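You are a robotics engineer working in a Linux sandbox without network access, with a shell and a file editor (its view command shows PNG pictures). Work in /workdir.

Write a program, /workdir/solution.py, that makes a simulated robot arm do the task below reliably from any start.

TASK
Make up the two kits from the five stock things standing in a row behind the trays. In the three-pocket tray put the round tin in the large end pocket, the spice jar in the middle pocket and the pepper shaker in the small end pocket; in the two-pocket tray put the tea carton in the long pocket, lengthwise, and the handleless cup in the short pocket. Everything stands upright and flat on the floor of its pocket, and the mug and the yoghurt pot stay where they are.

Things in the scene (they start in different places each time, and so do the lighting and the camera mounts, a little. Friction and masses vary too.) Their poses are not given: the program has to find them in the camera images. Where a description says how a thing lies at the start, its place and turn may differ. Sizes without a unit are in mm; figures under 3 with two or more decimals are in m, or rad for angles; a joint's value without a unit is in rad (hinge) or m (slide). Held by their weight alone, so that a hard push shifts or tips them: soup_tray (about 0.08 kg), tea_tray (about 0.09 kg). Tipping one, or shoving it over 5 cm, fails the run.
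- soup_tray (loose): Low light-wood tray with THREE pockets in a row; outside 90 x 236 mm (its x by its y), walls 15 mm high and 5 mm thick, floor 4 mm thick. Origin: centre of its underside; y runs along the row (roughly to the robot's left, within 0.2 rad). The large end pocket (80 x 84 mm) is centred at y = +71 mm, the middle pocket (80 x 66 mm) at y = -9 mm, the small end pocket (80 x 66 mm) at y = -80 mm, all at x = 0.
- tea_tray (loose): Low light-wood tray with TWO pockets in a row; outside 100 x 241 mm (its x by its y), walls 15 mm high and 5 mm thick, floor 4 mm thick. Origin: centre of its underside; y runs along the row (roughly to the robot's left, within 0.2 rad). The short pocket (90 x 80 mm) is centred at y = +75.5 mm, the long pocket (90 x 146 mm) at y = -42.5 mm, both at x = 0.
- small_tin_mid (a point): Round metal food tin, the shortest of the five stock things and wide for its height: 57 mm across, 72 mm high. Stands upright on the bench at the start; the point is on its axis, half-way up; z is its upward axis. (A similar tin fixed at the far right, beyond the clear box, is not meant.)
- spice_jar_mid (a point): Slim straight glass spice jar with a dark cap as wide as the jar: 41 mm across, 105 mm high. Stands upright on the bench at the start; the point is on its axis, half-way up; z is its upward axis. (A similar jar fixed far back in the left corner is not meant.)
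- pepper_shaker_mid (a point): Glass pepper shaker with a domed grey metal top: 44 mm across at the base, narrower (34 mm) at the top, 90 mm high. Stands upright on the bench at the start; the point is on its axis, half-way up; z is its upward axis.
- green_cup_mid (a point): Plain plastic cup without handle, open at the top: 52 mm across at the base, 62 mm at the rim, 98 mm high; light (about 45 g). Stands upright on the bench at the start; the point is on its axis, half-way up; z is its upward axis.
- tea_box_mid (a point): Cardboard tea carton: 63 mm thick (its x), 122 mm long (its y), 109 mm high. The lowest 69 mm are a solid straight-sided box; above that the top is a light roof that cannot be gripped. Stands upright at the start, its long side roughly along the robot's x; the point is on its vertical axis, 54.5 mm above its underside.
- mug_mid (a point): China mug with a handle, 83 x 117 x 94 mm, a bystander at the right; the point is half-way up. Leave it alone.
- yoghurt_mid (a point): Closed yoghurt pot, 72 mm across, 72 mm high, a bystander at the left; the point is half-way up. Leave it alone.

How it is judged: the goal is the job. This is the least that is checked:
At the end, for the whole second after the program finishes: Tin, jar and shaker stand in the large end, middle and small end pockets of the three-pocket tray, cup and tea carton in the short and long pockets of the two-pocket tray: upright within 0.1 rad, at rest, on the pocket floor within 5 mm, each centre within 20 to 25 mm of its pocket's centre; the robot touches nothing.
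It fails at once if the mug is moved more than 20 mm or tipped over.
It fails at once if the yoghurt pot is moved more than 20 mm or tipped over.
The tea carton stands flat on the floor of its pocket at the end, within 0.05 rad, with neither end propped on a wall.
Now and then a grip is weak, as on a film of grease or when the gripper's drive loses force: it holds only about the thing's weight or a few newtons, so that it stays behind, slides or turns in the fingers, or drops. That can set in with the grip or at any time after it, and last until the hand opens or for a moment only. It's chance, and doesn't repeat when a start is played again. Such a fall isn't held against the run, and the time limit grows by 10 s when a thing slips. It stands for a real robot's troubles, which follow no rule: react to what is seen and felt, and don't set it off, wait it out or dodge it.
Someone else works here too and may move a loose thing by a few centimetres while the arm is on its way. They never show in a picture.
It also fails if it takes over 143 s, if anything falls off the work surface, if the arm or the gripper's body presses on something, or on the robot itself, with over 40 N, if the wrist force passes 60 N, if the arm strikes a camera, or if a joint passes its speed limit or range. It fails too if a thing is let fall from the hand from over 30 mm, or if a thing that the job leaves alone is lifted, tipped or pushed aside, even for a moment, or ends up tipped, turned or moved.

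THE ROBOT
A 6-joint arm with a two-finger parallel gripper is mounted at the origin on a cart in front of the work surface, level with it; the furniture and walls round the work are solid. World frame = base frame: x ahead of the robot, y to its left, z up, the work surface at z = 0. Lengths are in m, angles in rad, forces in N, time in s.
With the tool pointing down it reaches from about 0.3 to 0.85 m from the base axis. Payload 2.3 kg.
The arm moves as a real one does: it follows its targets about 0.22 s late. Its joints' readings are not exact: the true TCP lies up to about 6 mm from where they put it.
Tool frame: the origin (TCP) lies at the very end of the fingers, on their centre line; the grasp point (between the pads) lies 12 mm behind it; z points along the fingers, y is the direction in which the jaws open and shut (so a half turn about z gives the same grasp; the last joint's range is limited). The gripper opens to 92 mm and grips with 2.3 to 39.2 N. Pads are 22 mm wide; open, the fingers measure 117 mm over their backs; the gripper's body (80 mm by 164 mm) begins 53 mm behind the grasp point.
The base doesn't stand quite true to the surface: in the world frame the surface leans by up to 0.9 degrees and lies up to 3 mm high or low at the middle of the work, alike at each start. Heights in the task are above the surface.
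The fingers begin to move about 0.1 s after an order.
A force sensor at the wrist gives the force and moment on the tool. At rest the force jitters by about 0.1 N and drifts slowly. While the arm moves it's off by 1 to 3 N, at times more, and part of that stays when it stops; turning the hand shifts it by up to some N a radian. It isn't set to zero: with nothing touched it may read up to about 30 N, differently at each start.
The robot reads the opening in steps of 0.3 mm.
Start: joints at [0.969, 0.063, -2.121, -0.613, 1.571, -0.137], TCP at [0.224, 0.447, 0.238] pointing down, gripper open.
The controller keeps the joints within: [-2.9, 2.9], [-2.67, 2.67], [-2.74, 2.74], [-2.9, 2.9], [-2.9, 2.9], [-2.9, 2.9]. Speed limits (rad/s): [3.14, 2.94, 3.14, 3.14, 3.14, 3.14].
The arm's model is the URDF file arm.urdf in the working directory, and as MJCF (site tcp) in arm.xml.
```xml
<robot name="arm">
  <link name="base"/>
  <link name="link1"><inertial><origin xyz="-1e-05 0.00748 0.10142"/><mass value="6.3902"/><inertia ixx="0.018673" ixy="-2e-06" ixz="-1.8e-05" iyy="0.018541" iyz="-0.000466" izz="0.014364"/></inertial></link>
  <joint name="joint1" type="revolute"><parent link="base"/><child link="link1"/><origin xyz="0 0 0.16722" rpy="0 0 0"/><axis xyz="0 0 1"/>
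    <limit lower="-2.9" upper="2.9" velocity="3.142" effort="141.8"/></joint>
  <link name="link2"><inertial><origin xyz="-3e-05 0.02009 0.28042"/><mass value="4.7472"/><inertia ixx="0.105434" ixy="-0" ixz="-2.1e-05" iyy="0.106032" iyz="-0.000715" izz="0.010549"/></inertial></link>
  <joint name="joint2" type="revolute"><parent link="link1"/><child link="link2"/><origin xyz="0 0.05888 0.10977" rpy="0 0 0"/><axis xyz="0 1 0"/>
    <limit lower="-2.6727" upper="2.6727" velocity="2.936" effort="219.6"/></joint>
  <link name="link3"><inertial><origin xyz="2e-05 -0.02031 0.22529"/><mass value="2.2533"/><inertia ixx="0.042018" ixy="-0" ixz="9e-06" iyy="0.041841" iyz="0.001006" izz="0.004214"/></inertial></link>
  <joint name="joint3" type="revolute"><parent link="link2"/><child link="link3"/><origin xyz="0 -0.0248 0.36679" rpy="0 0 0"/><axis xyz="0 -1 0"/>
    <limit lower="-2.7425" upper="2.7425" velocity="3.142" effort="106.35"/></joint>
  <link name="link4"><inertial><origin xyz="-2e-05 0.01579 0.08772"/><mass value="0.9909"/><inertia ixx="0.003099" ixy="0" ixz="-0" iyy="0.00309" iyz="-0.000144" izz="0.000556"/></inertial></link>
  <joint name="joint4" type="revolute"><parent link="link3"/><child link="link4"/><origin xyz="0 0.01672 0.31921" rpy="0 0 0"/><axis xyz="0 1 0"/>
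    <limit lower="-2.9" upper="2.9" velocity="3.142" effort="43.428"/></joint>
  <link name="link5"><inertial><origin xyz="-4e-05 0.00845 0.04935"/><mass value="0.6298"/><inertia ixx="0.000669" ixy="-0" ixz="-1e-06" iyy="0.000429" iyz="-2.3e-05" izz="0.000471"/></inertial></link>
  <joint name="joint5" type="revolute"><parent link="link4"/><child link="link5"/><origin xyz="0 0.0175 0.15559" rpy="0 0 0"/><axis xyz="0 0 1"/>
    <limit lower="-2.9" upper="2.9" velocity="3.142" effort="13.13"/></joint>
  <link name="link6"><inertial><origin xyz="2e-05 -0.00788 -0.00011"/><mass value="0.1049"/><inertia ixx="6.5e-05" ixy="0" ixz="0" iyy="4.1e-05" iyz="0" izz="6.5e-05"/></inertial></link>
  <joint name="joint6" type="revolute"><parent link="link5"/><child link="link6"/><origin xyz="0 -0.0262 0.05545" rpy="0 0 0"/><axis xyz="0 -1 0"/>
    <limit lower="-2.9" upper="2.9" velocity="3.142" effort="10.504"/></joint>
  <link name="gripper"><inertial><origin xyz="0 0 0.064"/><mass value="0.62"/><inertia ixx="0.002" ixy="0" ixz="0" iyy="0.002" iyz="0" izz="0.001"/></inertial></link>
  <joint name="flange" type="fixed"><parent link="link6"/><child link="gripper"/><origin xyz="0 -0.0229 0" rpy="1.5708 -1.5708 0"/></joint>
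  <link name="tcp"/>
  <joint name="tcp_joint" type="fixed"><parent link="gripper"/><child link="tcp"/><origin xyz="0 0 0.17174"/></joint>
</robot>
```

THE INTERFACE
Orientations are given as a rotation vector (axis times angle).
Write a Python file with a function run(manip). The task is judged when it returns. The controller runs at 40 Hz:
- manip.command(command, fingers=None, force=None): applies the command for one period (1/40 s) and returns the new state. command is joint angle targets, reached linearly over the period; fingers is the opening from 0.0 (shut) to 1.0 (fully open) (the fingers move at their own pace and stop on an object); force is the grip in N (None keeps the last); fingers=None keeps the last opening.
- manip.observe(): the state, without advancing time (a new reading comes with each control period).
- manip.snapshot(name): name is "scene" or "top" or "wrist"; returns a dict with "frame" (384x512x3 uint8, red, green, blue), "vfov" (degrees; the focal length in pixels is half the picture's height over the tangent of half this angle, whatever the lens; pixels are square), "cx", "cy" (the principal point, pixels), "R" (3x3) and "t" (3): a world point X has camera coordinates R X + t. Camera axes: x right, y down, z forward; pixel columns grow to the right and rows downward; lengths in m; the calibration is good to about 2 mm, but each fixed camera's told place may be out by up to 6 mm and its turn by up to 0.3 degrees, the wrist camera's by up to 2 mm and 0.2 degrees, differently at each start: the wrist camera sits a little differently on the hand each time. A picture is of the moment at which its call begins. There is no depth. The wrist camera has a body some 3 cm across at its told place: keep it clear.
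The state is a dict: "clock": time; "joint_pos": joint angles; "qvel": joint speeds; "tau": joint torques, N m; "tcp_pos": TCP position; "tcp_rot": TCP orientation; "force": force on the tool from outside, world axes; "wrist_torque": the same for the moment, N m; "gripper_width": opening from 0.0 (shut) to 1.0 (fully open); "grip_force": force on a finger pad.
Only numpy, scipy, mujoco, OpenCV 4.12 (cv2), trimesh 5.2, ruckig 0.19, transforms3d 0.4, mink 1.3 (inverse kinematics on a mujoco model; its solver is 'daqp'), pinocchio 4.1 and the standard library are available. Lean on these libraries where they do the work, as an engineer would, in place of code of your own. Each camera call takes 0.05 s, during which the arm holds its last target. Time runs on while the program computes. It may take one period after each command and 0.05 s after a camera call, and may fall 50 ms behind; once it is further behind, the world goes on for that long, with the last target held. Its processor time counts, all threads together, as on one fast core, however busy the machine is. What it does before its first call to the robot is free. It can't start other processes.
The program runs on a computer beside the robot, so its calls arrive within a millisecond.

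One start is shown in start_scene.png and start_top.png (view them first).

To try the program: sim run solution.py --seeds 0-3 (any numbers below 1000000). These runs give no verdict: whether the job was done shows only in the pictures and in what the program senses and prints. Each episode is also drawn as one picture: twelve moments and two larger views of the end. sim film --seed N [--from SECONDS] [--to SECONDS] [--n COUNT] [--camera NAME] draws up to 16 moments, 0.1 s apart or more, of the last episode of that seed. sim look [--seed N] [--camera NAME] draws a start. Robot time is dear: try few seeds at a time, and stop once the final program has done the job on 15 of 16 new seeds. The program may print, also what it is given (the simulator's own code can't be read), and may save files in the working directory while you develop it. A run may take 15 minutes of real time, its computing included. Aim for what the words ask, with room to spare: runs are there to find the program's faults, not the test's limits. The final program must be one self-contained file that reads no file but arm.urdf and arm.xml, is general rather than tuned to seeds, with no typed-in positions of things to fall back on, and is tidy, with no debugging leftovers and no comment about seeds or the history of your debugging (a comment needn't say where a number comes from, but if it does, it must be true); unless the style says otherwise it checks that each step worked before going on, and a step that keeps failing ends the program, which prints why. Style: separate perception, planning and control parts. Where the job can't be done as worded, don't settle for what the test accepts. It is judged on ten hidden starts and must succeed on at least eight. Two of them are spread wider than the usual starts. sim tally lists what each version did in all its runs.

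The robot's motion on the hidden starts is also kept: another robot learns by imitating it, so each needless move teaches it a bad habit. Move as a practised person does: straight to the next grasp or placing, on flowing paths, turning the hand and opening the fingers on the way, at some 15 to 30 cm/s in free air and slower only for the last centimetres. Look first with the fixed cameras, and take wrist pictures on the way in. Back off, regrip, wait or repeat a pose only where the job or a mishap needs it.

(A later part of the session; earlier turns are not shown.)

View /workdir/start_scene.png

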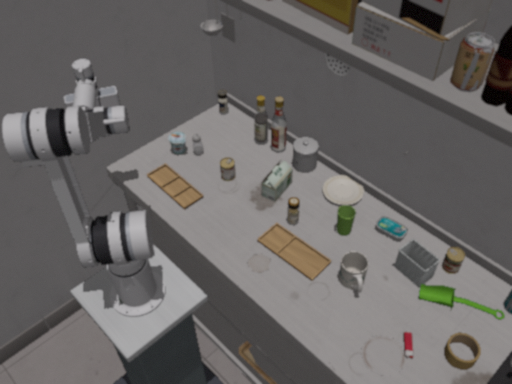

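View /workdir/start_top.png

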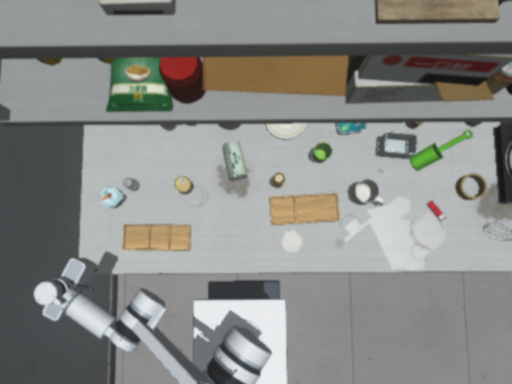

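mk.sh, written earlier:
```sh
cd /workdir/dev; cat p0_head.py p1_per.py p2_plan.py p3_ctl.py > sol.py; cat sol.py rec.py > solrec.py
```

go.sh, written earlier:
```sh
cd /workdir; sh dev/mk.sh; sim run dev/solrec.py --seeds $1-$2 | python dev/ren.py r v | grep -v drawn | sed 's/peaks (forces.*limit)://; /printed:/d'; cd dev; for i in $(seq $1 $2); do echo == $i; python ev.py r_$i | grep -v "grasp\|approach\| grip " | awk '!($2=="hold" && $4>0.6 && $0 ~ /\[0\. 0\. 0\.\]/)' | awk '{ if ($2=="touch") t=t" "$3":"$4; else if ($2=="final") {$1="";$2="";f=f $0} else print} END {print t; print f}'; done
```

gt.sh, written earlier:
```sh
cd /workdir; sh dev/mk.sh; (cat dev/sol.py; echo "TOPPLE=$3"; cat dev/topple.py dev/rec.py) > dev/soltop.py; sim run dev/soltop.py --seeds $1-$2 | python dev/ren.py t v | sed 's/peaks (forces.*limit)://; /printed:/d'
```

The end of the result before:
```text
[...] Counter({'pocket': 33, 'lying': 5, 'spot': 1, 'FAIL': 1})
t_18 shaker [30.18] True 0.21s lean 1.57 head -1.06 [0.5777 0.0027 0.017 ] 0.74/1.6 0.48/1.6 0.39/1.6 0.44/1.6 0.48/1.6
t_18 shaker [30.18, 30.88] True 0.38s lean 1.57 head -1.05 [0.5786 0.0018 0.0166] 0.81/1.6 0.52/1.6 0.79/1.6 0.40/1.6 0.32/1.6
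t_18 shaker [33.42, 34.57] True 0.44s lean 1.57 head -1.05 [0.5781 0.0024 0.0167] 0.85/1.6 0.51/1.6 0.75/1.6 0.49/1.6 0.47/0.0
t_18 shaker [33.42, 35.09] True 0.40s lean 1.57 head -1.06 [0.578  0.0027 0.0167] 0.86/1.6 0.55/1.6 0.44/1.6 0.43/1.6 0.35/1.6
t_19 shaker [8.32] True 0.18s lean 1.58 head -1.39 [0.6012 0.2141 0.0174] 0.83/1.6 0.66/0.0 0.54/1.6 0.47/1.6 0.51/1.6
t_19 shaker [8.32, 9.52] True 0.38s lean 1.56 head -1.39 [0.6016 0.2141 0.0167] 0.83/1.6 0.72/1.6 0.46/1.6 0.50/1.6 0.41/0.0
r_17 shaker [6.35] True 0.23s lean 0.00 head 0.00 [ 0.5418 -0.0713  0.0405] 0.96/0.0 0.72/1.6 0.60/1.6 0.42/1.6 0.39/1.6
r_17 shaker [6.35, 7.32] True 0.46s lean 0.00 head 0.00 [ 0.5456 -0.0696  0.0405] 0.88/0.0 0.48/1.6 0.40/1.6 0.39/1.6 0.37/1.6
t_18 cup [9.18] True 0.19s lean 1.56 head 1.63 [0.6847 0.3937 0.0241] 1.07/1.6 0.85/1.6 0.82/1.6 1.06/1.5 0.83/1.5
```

```bash
cd /workdir/dev && wc -l p*.py && cat p0_head.py p1_per.py
```

```bash
cd /workdir/dev && cat p2_plan.py
```

```bash
cd /workdir/dev && cat p3_ctl.py; cat mk.sh go.sh gt.sh topple.py rec.py
```

```text
   68 p0_head.py
  592 p1_per.py
  518 p2_plan.py
  434 p3_ctl.py
   88 per.py
   20 plot.py
   40 probe1.py
   35 probe2.py
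 1795 total
"""Make up the two kits: five stock things go from the bench into the pockets of two trays.

Perception matches shape models (edges and colours) in calibrated pictures, planning chooses
grasps and paths that keep the hand clear of everything seen, and control plays the paths,
looks through the wrist camera on the way and checks every step.
"""
import bisect
import itertools
from dataclasses import dataclass, field, replace
from typing import NamedTuple

import cv2
import mink
import mujoco
import numpy as np
import ruckig
import trimesh
from scipy.spatial.transform import Rotation

cv2.setNumThreads(1)

MM = 0.001
DT = 1 / 40
BENCH = -4.5 * MM             # the work surface as the arm's joints read it, measured by touch
PAD = 12 * MM                 # from the fingertips to the middle of the pads
FULL_OPENING = 92 * MM
TRAY_FLOOR, TRAY_WALL = 4 * MM, 15 * MM
UP = np.array([0.0, 0.0, 1.0])


class Failure(Exception):
    """The job cannot go on; the message says why."""


def about_z(angle):
    c, s = np.cos(angle), np.sin(angle)
    return np.array([[c, -s, 0], [s, c, 0], [0, 0, 1]])


def unit(v):
    return v / (np.linalg.norm(v, axis=-1, keepdims=True) + 1e-12)


def grid(xs, ys, zs=(0.0,)):
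    return np.stack(np.meshgrid(xs, ys, zs, indexing="ij"), -1).reshape(-1, 3)


def span(half, step):
    """Evenly spaced values from -half to half, zero among them."""
    n = round(half / step)
    return np.arange(-n, n + 1) * step


def circle(radius, z, n=24):
    """A level ring of points; sizes in mm, result in m."""
    a = np.arange(n) * 2 * np.pi / n
    return np.c_[radius * np.cos(a), radius * np.sin(a), np.full(n, z)] * MM


def oblong(half_x, half_y, z, x=0, y=0):
    """The corners of a level rectangle; sizes in mm, result in m."""
    return (np.array([[1, -1, 0], [1, 1, 0], [-1, 1, 0], [-1, -1, 0]]) * [half_x, half_y, 0] + [x, y, z]) * MM


def LOG(*a):
    pass


# =============================================================================================
# Perception
# =============================================================================================

# Paints as log ratios to the bench's colour: brightness, red over green, yellow over blue.
WOOD, GREEN, GOLD = (-0.2, 0.17, 0.40), (-0.7, -0.26, 0.43), (-0.15, 0.08, 0.31)
TIN_LABEL, SPICE, BLACK = (-0.5, 0.03, 0.08), (-0.45, 0.06, 0.14), (-1.0, 0.08, 0.16)
OCHRE, CREAM, MINT = (-0.4, 0.15, 0.36), (0.0, 0.05, 0.17), (-0.2, -0.055, 0.02)
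CHINA, POT, FOIL = (-0.3, 0.0, 0.03), (-0.5, -0.06, -0.03), (0.0, -0.06, -0.06)
GLASS, COLLAR, STEEL, SHINE = (-0.28, 0, 0), (-0.55, 0, 0), (-0.28, 0, 0), (-0.1, 0, 0)


class Shape:
    """A solid skinned over rings of points, sampled as edge pieces and painted patches."""

    def __init__(self, rings, paints, lines=(), spacing=8 * MM, crease=0.7, shaded=False, good=0.7):
        count = len(rings[0])
        index = np.arange(len(rings) * count).reshape(-1, count)
        ahead = np.roll(index, -1, axis=1)
        faces = np.stack([index[:-1], ahead[:-1], ahead[1:], index[:-1], ahead[1:], index[1:]], -1)
        mesh = trimesh.Trimesh(np.vstack(rings), faces.reshape(-1, 3))
        solid = mesh.nondegenerate_faces()
        paint = np.repeat(paints, 2 * count, axis=0)[solid]
        mesh.update_faces(solid)
        self.hull = np.array(mesh.convex_hull.vertices)
        self.height = self.hull[:, 2].max()
        self.shaded, self.good = shaded, good

        pair, angle = mesh.face_adjacency, mesh.face_adjacency_angles
        marked = (angle > crease) | (np.abs(paint[pair[:, 0]] - paint[pair[:, 1]]).max(1) > 0.25)
        keep = marked | (angle > 0.02)
        edges = list(zip(mesh.vertices[mesh.face_adjacency_edges[keep]], mesh.face_normals[pair[keep]], marked[keep]))
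        edges += [(np.array(line) * MM, (UP, UP), True) for line in lines]
        pieces = []
        for (a, b), normals, mark in edges:
            n = max(1, round(np.linalg.norm(b - a) / spacing))
            pieces += [(a + (b - a) * (i + 0.5) / n, (b - a) / n, normals, mark) for i in range(n)]
        self.edge_at, self.edge_along, self.edge_normals, self.edge_marked = map(np.array, zip(*pieces))

        self.patch_at, face = trimesh.sample.sample_surface(mesh, 6000, seed=0)
        self.patch_normal, self.patch_paint = mesh.face_normals[face], paint[face].astype(np.float32)

    def edges(self, eye, creases=True):
        """Outline and crease pieces seen from a point given in the shape's frame."""
        front = np.einsum("nij,nj->ni", self.edge_normals, eye - self.edge_at) > 0
        seen = (front[:, 0] != front[:, 1]) | (self.edge_marked & front[:, 0] & creases)
        return self.edge_at[seen], self.edge_along[seen]

    def patches(self, eye, count=220):
        """Those of the first patches that are seen from a point: places, normals, paints and how squarely they face it."""
        at, normal, paint = self.patch_at[:count], self.patch_normal[:count], self.patch_paint[:count]
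        facing = (unit(eye - at) * normal).sum(1)
        seen = facing > 0.15
        return at[seen], normal[seen], paint[seen], facing[seen].astype(np.float32)


def round_shape(profile, paints, **options):
    return Shape([circle(*point) for point in profile], paints, **options)


def tray_shape(width, length, dividers):
    rings = [oblong(0, 0, 0), oblong(width / 2, length / 2, 0), oblong(width / 2, length / 2, 15), oblong(0, 0, 15)]
    lines = [((5 - width / 2, y + side, 15), (width / 2 - 5, y + side, 15)) for y in dividers for side in (-2.5, 2.5)]
    return Shape(rings, [WOOD] * 3, lines, spacing=12 * MM, good=0.85)


@dataclass(eq=False)
class Thing:
    """Something on the bench. Its pose is that of the centre of its underside."""
    name: str
    shape: Shape
    yaws: tuple = (0.0,)                  # turns to try in a search; one for a round thing
    dividers: tuple = ()                  # trays: y of the walls between the pockets
    bystander: bool = False
    pos: np.ndarray = field(default_factory=lambda: np.zeros(3))
    rot: np.ndarray = field(default_factory=lambda: np.eye(3))

    @property
    def is_round(self):
        return len(self.yaws) == 1

    @property
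    def middle(self):
        return self.pos + self.rot[:, 2] * self.shape.height / 2

    @property
    def lean(self):
        return np.arccos(np.clip(self.rot[2, 2], -1, 1))

    @property
    def upright(self):
        return self.lean < 0.08

    def to_world(self, points):
        return points @ self.rot.T + self.pos

    def to_local(self, points):
        return (points - self.pos) @ self.rot

    def hull(self):
        return self.to_world(self.shape.hull)

    def turned(self, rotation, pivot=None):
        """A copy turned about a point, by default its middle."""
        pivot = self.middle if pivot is None else pivot
        return replace(self, pos=pivot + rotation @ (self.pos - pivot), rot=rotation @ self.rot)

    def righted(self):
        """A copy stood up straight."""
        return self.turned(Rotation.align_vectors(UP, self.rot[:, 2])[0].as_matrix(), self.pos)

    def squeezed(self, pads, jaws):
        """A copy as closing fingers leave it: square to the pads and midway between them."""
        axis = self.rot[:, 2 if self.is_round else 0]
        square = unit(axis - jaws * (axis @ jaws)) if self.is_round else jaws * np.sign(axis @ jaws)
        copy = self.turned(Rotation.align_vectors(square, axis)[0].as_matrix())
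        return replace(copy, pos=copy.pos - jaws * ((copy.middle - pads) @ jaws))

    def take_pose(self, other):
        self.pos, self.rot = other.pos, other.rot


def make_things():
    """Everything to be found, the most distinctive first."""
    tray_yaws, carton_yaws = tuple(span(0.3, 0.1)), tuple(span(0.9, 0.15) - np.pi / 2)
    carton = [oblong(0, 0, 0), oblong(30, 59.5, 0), oblong(30, 59.5, 69), oblong(3, 54, 107, x=-10), oblong(0, 0, 107, x=-10)]
    things = [
        Thing("tea tray", tray_shape(100, 241, [33]), tray_yaws, (33 * MM,)),
        Thing("soup tray", tray_shape(90, 236, [26.5, -44.5]), tray_yaws, (26.5 * MM, -44.5 * MM)),
        Thing("cup", round_shape([(0, 0), (26, 0), (31, 98), (0, 98)], [GREEN] * 3)),
        Thing("tin", round_shape([(0, 0), (28.5, 0), (28.5, 72), (0, 72)], [GOLD, TIN_LABEL, GOLD], shaded=True)),
        Thing("jar", round_shape([(0, 0), (19.5, 0), (20, 84), (20, 105), (12, 105), (0, 105)],
                                 [SPICE, SPICE, BLACK, OCHRE, CREAM], shaded=True)),
        Thing("carton", Shape(carton, [MINT] * 4, crease=0.1, good=0.6), carton_yaws),
        Thing("yoghurt", round_shape([(0, 0), (28, 0), (33, 68), (36, 70), (0, 72)], [POT, POT, POT, FOIL], shaded=True),
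              bystander=True),
        Thing("mug", round_shape([(0, 0), (39, 0), (41.5, 94), (0, 94)], [CHINA] * 3), bystander=True),
        Thing("shaker", round_shape([(0, 0), (19.5, 0), (22, 20), (16.5, 64), (16.7, 76), (14, 84), (8, 89), (0, 90)],
                                    [COLLAR, GLASS, GLASS, COLLAR, STEEL, SHINE, SHINE], shaded=True)),
    ]
    return {thing.name: thing for thing in things}


class View:
    """A calibrated picture, as maps of colour and of edge direction."""

    BACKDROP = grid(np.arange(0.27, 0.75, 0.02), np.arange(-0.5, 0.55, 0.02))

    def __init__(self, shot, halve=False, hidden=()):
        frame = shot["frame"]
        self.R, self.t = np.array(shot["R"]), np.array(shot["t"])
        self.focal = len(frame) / 2 / np.tan(np.radians(shot["vfov"]) / 2)
        self.centre = np.array([shot["cx"], shot["cy"]])
        if halve:
            frame = cv2.pyrDown(frame.astype(np.float32))
            self.focal, self.centre, self.faintest = self.focal / 2, self.centre / 2, 0.013
        else:
            frame, self.faintest = cv2.GaussianBlur(frame.astype(np.float32), (0, 0), 0.7), 0.03
        self.open = np.ones(frame.shape[:2], np.uint8)
        for points in hidden:
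            self.blank(self.open, points)

        bench = self.sample(np.dstack([frame, self.open]), self.BACKDROP)[0]
        bench = bench[bench[:, 3] > 0.99, :3] + 1
        tint = np.log(bench[:, 0] / bench[:, 2]) + 2 * np.abs(np.log(bench[:, 0] / bench[:, 1]))
        plain = bench[tint <= np.percentile(tint, 25) + 0.1] if len(bench) > 20 else frame.reshape(-1, 3)
        white = np.median(plain, axis=0)
        logs = cv2.log(cv2.transform(frame, np.c_[np.diag(1 / white), [0.1] * 3] / 1.1))
        self.colour = cv2.transform(logs, np.array([[1 / 3, 1 / 3, 1 / 3], [1, -1, 0], [0.5, 0.5, -1]]))

        # Changes of tint weigh more than changes of brightness, which shadows make too.
        gx, gy = (cv2.Sobel(self.colour, -1, dx, 1 - dx, scale=1 / 8) for dx in (1, 0))
        products = gx * gx, gy * gy, gx * gy
        self.tensor, self.tint_tensor = (cv2.merge([cv2.transform(p, np.array([[light, 9.0, 6.0]])) for p in products])
                                         for light in (1.0, 0.0))
        xx, yy, xy = cv2.split(self.tensor)
        strength = xx + yy + self.faintest ** 2
        self.direction = cv2.merge([(xx - yy) / strength, 2 * xy / strength])
        self.busy = cv2.blur((xx + yy) / strength, (11, 11))
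        self.relief = None

    @property
    def eye(self):
        return -self.R.T @ self.t

    def shift(self, offset):
        """Correct the calibration so that everything appears moved by an offset."""
        self.t = self.t - self.R @ offset

    def compare(self, other):
        """Map what stands proud of the bench: shadows and stains look alike to both cameras."""
        corners = oblong(200, 400, 0, x=500)
        warp = cv2.getPerspectiveTransform(*(view.project(corners).astype(np.float32) for view in (other, self)))
        mine = self.colour[..., 0]
        theirs = cv2.warpPerspective(other.colour[..., 0], warp, mine.shape[::-1])
        self.relief = np.minimum(np.abs(mine - theirs) / (0.1 + 0.3 * np.abs(mine)), 1)

    def project(self, points):
        seen = points @ self.R.T + self.t
        return self.focal * seen[..., :2] / np.maximum(seen[..., 2:], 0.01) + self.centre

    def blank(self, mask, points):
        outline = cv2.convexHull(self.project(points).round().astype(np.int32))
        cv2.fillConvexPoly(mask, outline, 0)
        cv2.polylines(mask, [outline], True, 0, 3)

    def mask(self, others):
        """1 where neither the hand nor one of the other things fills the picture."""
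        mask = self.open.copy()
        for other in others:
            self.blank(mask, other.hull())
        return mask.astype(np.float32)

    def pixels(self, points, offsets):
        """Columns and rows of the points, once for each offset."""
        a = (points @ self.R.T + self.t).astype(np.float32)
        b = (offsets @ self.R.T).astype(np.float32)
        scale = np.float32(self.focal) / np.maximum(a[:, 2] + b[:, 2:], np.float32(0.01))
        return [(a[:, i] + b[:, i:i + 1]) * scale + np.float32(self.centre[i]) for i in (0, 1)]

    def sample(self, image, points):
        return cv2.remap(image, *self.pixels(points, np.zeros((1, 3))), cv2.INTER_LINEAR)

    def edges_of(self, thing, creases=True):
        """The thing's visible edge pieces: world points, normals in the picture, lengths in pixels."""
        at, along = thing.shape.edges(thing.to_local(self.eye), creases)
        step = self.project(thing.to_world(at + along / 2)) - self.project(thing.to_world(at - along / 2))
        return thing.to_world(at), unit(step[:, ::-1] * [1, -1]), np.linalg.norm(step, axis=1)


def weighted(values, weights):
    return np.einsum("ij,ij->i", values, weights)


def match(view, mask, thing, offsets=np.zeros((1, 3)), least_seen=0.5):
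    """How well the picture shows the thing moved by each offset (about 1 at best), and the share of it in sight."""
    at, normal, length = view.edges_of(thing)
    pixels = view.pixels(at, offsets)
    weight = cv2.remap(mask, *pixels, cv2.INTER_NEAREST) * (length / length.sum()).astype(np.float32)
    found = cv2.remap(view.direction, *pixels, cv2.INTER_LINEAR)
    nx, ny = normal.T.astype(np.float32)
    seen = weight.sum(1)
    edges = weighted(found[..., 0] * (nx * nx - ny * ny) + found[..., 1] * (2 * nx * ny), weight)
    edges /= np.maximum(seen, least_seen)

    at, normal, paint, facing = thing.shape.patches(thing.to_local(view.eye))
    pixels = view.pixels(thing.to_world(at), offsets)
    weight = cv2.remap(mask, *pixels, cv2.INTER_NEAREST) * (facing / facing.sum())
    weight /= np.maximum(weight.sum(1, keepdims=True), 0.05)
    light, red, yellow = cv2.split(cv2.remap(view.colour, *pixels, cv2.INTER_LINEAR))
    spread = 0.035 + 0.45 * np.hypot(paint[:, 1], paint[:, 2])
    tint = weighted(1 / (1 + (2 * (red - paint[:, 1]) ** 2 + (yellow - paint[:, 2]) ** 2) / spread ** 2), weight)
    score = edges + 0.6 * (tint - 0.7)
    if view.relief is not None:
        score += weighted(cv2.remap(view.relief, *pixels, cv2.INTER_NEAREST), weight) - 0.7
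< truncated lines 333-412 >
...:2], np.array(size), 0) for at, size in boxes]


def search(sights, thing, places, rotations, others=(), tile=0.2):
    """The best match among the given places of the thing's middle and turns: (score, moved copy)."""
    girth = np.abs(thing.shape.hull[:, 0]).max()
    for other in others:
        places = places[gap(footprint(other), places) > girth - 12 * MM]
    best = -np.inf, thing
    tiles = np.floor((places[:, :2] - places[:, :2].min(0, initial=9)) / tile) @ [1, 100]
    for key, rot in itertools.product(np.unique(tiles), rotations):
        part = places[tiles == key]
        centre = part.mean(0)
        trial = replace(thing, rot=rot, pos=centre - rot[:, 2] * thing.shape.height / 2)
        scores = np.mean([match(view, mask, trial, part - centre)[0] for view, mask in sights], axis=0)
        if scores.max() > best[0]:
            best = scores.max(), replace(trial, pos=trial.pos + part[scores.argmax()] - centre)
    return best


def survey(top, scene, things):
    """Find every thing standing on the bench in the pictures of the two fixed cameras."""
    found = []
    for thing in things.values():
        sights = [(view, view.mask(found)) for view in (top, scene)]
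        x0, x1, y0, y1 = (0.3, 0.58, -0.42, 0.45) if thing.dividers else (0.3, 0.76, -0.62, 0.56)
        step = 5 * MM if thing.is_round else 9 * MM
        places = grid(np.arange(x0, x1, step), np.arange(y0, y1, step), [BENCH + thing.shape.height / 2])
        if thing.dividers:
            places = places[top.sample(top.colour, places)[0, :, 2] > WOOD[2] / 2]
        else:
            scene.compare(top)
            places = places[(top.sample(top.busy * sights[0][1], places)[0] > 0.2)
                            & (scene.sample(scene.busy, places)[0] > 0.2)]
        _, guess = search(sights if found else sights[:1], thing, places, map(about_z, thing.yaws), found)
        if thing.dividers:
            # The two cameras are told a little wrong: make them agree on the trays.
            above = fit(sights[:1], guess, on_bench(thing))[0]
            near = above.middle + grid(span(0.021, 0.003), span(0.021, 0.003))
            aside = fit(sights[1:], search(sights[1:], above, near, [above.rot])[1], on_bench(thing))[0]
            error = (above.pos - aside.pos) / (2 + 2 * len(found))
            top.shift(-error)
            scene.shift(error)
            guess = replace(above, pos=above.pos - error)
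        thing.take_pose(fit(sights, guess, on_bench(thing), reach=(2, 1.5))[0])
        score = np.mean([match(view, mask, thing)[0] for view, mask in sights])
        LOG('survey', thing.name, score, thing.pos)
        if score < 0.2:
            raise Failure(f"the {thing.name} is not to be seen")
        found.append(thing)


def wrist_view(shot, tcp, rot, opening):
    """A wrist picture with the hand's own parts blanked out."""
    half = opening / MM / 2
    parts = [np.vstack([oblong(9, 4, 0, y=side * (half + 4)), oblong(11, 7, -30, y=side * (half + 7)),
                        oblong(13, 8, -65, y=side * (half + 8))]) for side in (-1, 1)]
    parts.append(np.vstack([oblong(40, 120, -65, x=-27), oblong(40, 120, -108)]))
    return View(shot, halve=True, hidden=[part @ rot.T + tcp for part in parts])


class World:
    """What is known of the things, kept up to date from wrist pictures."""

    def __init__(self, things):
        self.things = things
        self.trays = [thing for thing in things.values() if thing.dividers]
        self.unchecked = set(things.values())     # seen only by the fixed cameras so far
        self.held = None
        self.refuted = []                         # copies of things at poses where they turned out not to be
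        self.misses = dict.fromkeys(things.values(), 0)    # pictures in a row that should have shown it and did not
        self.seen = {}                            # match scores in the latest picture

    def others(self, *left_out):
        return [thing for thing in self.things.values() if thing not in left_out]

    def tray_under(self, thing):
        return next((tray for tray in self.trays if tray is not thing and gap(footprint(tray), thing.middle) < 0), None)

    def rest(self, thing):
        """Put a thing's lowest point on the bench or on the floor of the tray it is in."""
        level = BENCH + (TRAY_FLOOR if self.tray_under(thing) else 0)
        thing.pos = thing.pos + UP * (level - thing.hull()[:, 2].min())

    def sight(self, view, thing):
        """The view with everything blanked out that stands between the camera and the thing."""
        def distance(other):
            return np.linalg.norm((other.middle - view.eye)[:2])
        return view, view.mask([other for other in self.others(thing) if thing.dividers or other is self.held
                                or (not other.dividers and distance(other) < distance(thing))])

    def update(self, view):
        """Correct the pose of everything in sight, also of what someone has moved."""
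        self.seen = {}
        LOG('state', {t.name: (t.pos, t.rot) for t in self.things.values()}, self.held and self.held.name)
        for thing in self.others(self.held, *self.trays):
            self.follow(view, thing)
        for tray in self.trays:
            self.follow_tray(view, tray)

    def follow(self, view, thing):
        sight = self.sight(view, thing)
        in_sight = match(*sight, thing)[1][0]
        if in_sight < 0.45:
            return
        stray = 12 * MM if thing.bystander else 54 * MM
        offsets = grid(span(stray, 3 * MM), span(stray, 3 * MM))
        for other in self.others(thing, self.held, *self.trays):
            offsets = offsets[(gap(footprint(other), thing.middle + offsets) > 10 * MM) | ~offsets.any(axis=1)]
        far = np.linalg.norm(offsets, axis=1) > 15 * MM
        best, best_score = None, 0.55 if thing.bystander else 0.35
        for angle in (0,) if thing.is_round and thing.upright else (0, -0.1, 0.1, -0.2, 0.2, -0.3, 0.3):
            trial = thing.turned(about_z(angle))
            scores = match(*sight, trial, offsets, 0.9 * in_sight)[0] - 0.12 * far
            k = scores.argmax()
            trial = fit([sight], replace(trial, pos=trial.pos + offsets[k]), on_bench(thing))[0]
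            score = match(*sight, trial, least_seen=0.9 * in_sight)[0][0] - 0.12 * far[k] - 0.3 * abs(angle)
            if score > max(best_score, 0.45 * far[k]):
                best, best_score = trial, score
            if best_score > thing.shape.good or in_sight < 0.6:
                break
        LOG('follow', thing.name, in_sight, best_score, None if best is None else (best.pos - thing.pos), thing.pos)
        if best:
            self.accept(thing, best, best_score)
        elif in_sight > 0.7:
            self.misses[thing] += 1

    def follow_tray(self, view, tray):
        """Move a tray only as far as wood seen outside its outline, or bench seen inside it, demands."""
        sight = self.sight(view, tray)
        _, red, yellow = cv2.split(view.colour)
        evidence = sight[1] * (np.clip(10 * (yellow - 0.12), 0, 1.4) * (red > 0.03) - 0.4)
        step, half = 2 * MM, tray.shape.hull[:, :2].max(0)
        xs, ys, shifts = span(half[0] + 0.06, step), span(half[1] + 0.06, step), span(0.056, step)
        plan, window = grid(xs, ys, [TRAY_WALL / 2]), tuple(2 * int(h / step) + 1 for h in half[::-1])
        cost = 0.005 + 0.5 * np.hypot(shifts[:, None], shifts)
        cost[len(shifts) // 2, len(shifts) // 2] = 0
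        best, best_score = None, 0.08
        for angle in (0, -0.12, 0.12, -0.24, 0.24):
            trial = tray.turned(about_z(angle))
            cover = cv2.blur(view.sample(evidence, trial.to_world(plan)).reshape(len(xs), -1), window)
            i, j = (len(xs) - len(shifts)) // 2, (len(ys) - len(shifts)) // 2
            scores = cover[i:-i, j:-j] - cost - 0.1 * abs(angle)
            if scores.max() > best_score:
                i, j = np.unravel_index(scores.argmax(), scores.shape)
                best, best_score = replace(trial, pos=trial.to_world(np.array([shifts[i], shifts[j], 0]))), scores.max()
            if best is None:
                return
            if angle == 0 and match(*sight, best, least_seen=0.1)[0][0] > 0.75:
                break
        best = fit([sight], best, on_bench(tray), reach=(4, 3, 2))[0]
        score, in_sight = (value[0] for value in match(*sight, best, least_seen=0.1))
        LOG('follow', tray.name, in_sight, score, best.pos - tray.pos, tray.pos)
        if score < 0.5:
            return
        if np.linalg.norm(best.pos - tray.pos) < 12 * MM and tray not in self.unchecked:
            best.pos = tray.pos + (best.pos - tray.pos) * min(in_sight / 0.4, 1)
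        for content in self.others(self.held, *self.trays):
            if content not in self.seen and self.tray_under(content) is tray:
                content.pos, content.rot = best.to_world(tray.to_local(content.pos)), best.rot @ tray.rot.T @ content.rot
        self.accept(tray, best, score)

    def accept(self, thing, found, score):
        if thing in self.unchecked and score > 0.7:
            # What the fixed cameras got wrong here, they got wrong for the rest as well.
            self.unchecked.remove(thing)
            error = (found.pos - thing.pos) * [1, 1, 0]
            for other in self.unchecked if np.linalg.norm(error) < 20 * MM else ():
                other.pos = other.pos + error / (len(self.things) - len(self.unchecked))
        self.seen[thing], self.misses[thing] = score, 0
        thing.take_pose(found)

    def propped(self, thing):
        """Whether a tray's wall lies under the raised side of a thing's base."""
        base = thing.to_world(thing.shape.edge_at[thing.shape.edge_at[:, 2] < MM])
        raised = base[base[:, 2] > thing.pos[2]]
        return any(gap(wall, raised).min() < 2 * MM for tray in self.trays for wall in walls(tray))

    def find(self, views, thing, around, radius):
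        """Search for a thing that may have fallen: standing, leaning or lying. True if it was found."""
        others = self.others(thing, *self.trays)
        sights = [(view, view.mask(others)) for view in views]
        spots = grid(span(radius, 0.005), span(radius, 0.005))
        spots = spots[np.linalg.norm(spots, axis=1) <= radius] + [*around[:2], 0]
        spots = spots[np.max([view.sample(view.busy * mask, spots + UP * 0.03)[0] for view, mask in sights], axis=0) > 0.15]
        in_tray = spots[np.min([gap(footprint(tray), spots) for tray in self.trays], axis=0) < 0]
        headings = np.arange(0, 2 * np.pi, np.pi / 12)
        attitudes = [(0, h) for h in (headings[:1] if thing.is_round else headings)] + [(np.pi / 2, h) for h in headings]
        candidates = []
        for lean, heading in attitudes:
            rot = Rotation.from_euler("ZX", [heading, lean]).as_matrix()
            places = np.vstack([spots, in_tray + UP * (TRAY_WALL if lean else TRAY_FLOOR)])
            places[:, 2] += BENCH - ((thing.shape.hull - UP * thing.shape.height / 2) @ rot[2]).min()
            candidates.append(search(sights, thing, places, [rot], others, tile=0.12))
        candidates = [trial for score, trial in sorted(candidates, key=lambda candidate: -candidate[0])[:5] if score > 0]
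        if standing := next((trial for trial in candidates if trial.upright), None):
            for heading in headings[::2]:
                leaning = standing.turned(Rotation.from_rotvec(0.2 * about_z(heading)[0]).as_matrix())
                self.rest(leaning)
                candidates.append(leaning)
        best, best_score = None, 0.4
        for trial in candidates:
            near = trial.middle + grid(span(0.012, 0.002), span(0.012, 0.002))
            trial = search(sights, trial, near, [trial.rot])[1]
            trial = fit(sights, trial, on_bench(trial), reach=(4, 3, 2, 2))[0]
            score = np.mean([match(*sight, trial)[0] for sight in sights]) - 0.08 * (0.01 < trial.lean < 0.7)
            if 0.01 < trial.lean < 0.7 and not self.propped(trial):
                continue
            LOG('cand', thing.name, score, trial.lean, trial.middle)
            score -= 0.2 * sum(old.name == thing.name and np.linalg.norm(old.middle - trial.middle) < 20 * MM
                               and old.rot[:, 2] @ trial.rot[:, 2] > 0.9 for old in self.refuted)
            if score > best_score:
                best, best_score = trial, score
        if best:
            self.accept(thing, best, best_score)
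        return best is not None


class HeldLook:
    """How a thing looked when it was gripped, to tell later whether it has slid or turned between the pads."""

    def __init__(self, view, thing):
        at, _, _, facing = thing.shape.patches(thing.to_local(view.eye), count=None)
        rim = thing.shape.edges(thing.to_local(view.eye))[0]
        at, facing = np.vstack([at, rim]), np.r_[facing, np.ones(len(rim))]
        direction = view.sample(view.direction, thing.to_world(at))[0]
        merit = np.linalg.norm(direction, axis=1) * view.sample(view.open, thing.to_world(at))[0] * facing ** 0.3
        keep = np.argsort(-merit)[:300]
        self.at, self.direction = at[keep], direction[keep]

    def likeness(self, view, thing, offsets):
        pixels = view.pixels(thing.to_world(self.at), offsets)
        weight = cv2.remap(view.open, *pixels, cv2.INTER_NEAREST).astype(np.float32)
        same = np.einsum("ijk,jk->ij", cv2.remap(view.direction, *pixels, cv2.INTER_LINEAR), self.direction)
        own = (self.direction ** 2).sum(1)
        return weighted(same, weight) / np.maximum(np.einsum("ij,j->i", weight, own), 0.6 * own.sum())

    def locate(self, view, thing, tcp, rot):
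        """The likeliest pose of the held thing and how alike it looks there: (likeness, copy)."""
        pads, jaws = tcp - PAD * rot[:, 2], rot[:, 1]
        down = unit(jaws * jaws[2] - UP)
        still = self.likeness(view, thing, np.zeros((1, 3)))[0]
        if still > 0.8:
            return still, replace(thing)
        slides, drifts = np.arange(-0.015, 0.055, 0.001), span(0.003, 0.001)
        offsets = (slides[:, None, None] * down + drifts[:, None] * np.cross(down, jaws)).reshape(-1, 3)
        cost = 1.5 * np.abs(offsets @ down) + 20 * np.abs(offsets @ np.cross(down, jaws))
        best, best_score = replace(thing), still + 0.05
        for angle in sorted([*span(0.2, 0.04), *(side * a for side in (-1, 1) for a in np.arange(0.26, 0.9, 0.06))], key=abs):
            trial = thing.turned(Rotation.from_rotvec(angle * jaws).as_matrix(), pads)
            scores = self.likeness(view, trial, offsets) - cost - 0.15 * abs(angle) - 0.03 * (angle != 0)
            if scores.max() > best_score:
                best, best_score = replace(trial, pos=trial.pos + offsets[scores.argmax()]), scores.max()
            if best_score > 0.6 and abs(angle) > 0.1:
                break
        return self.likeness(view, best, np.zeros((1, 3)))[0], best
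```

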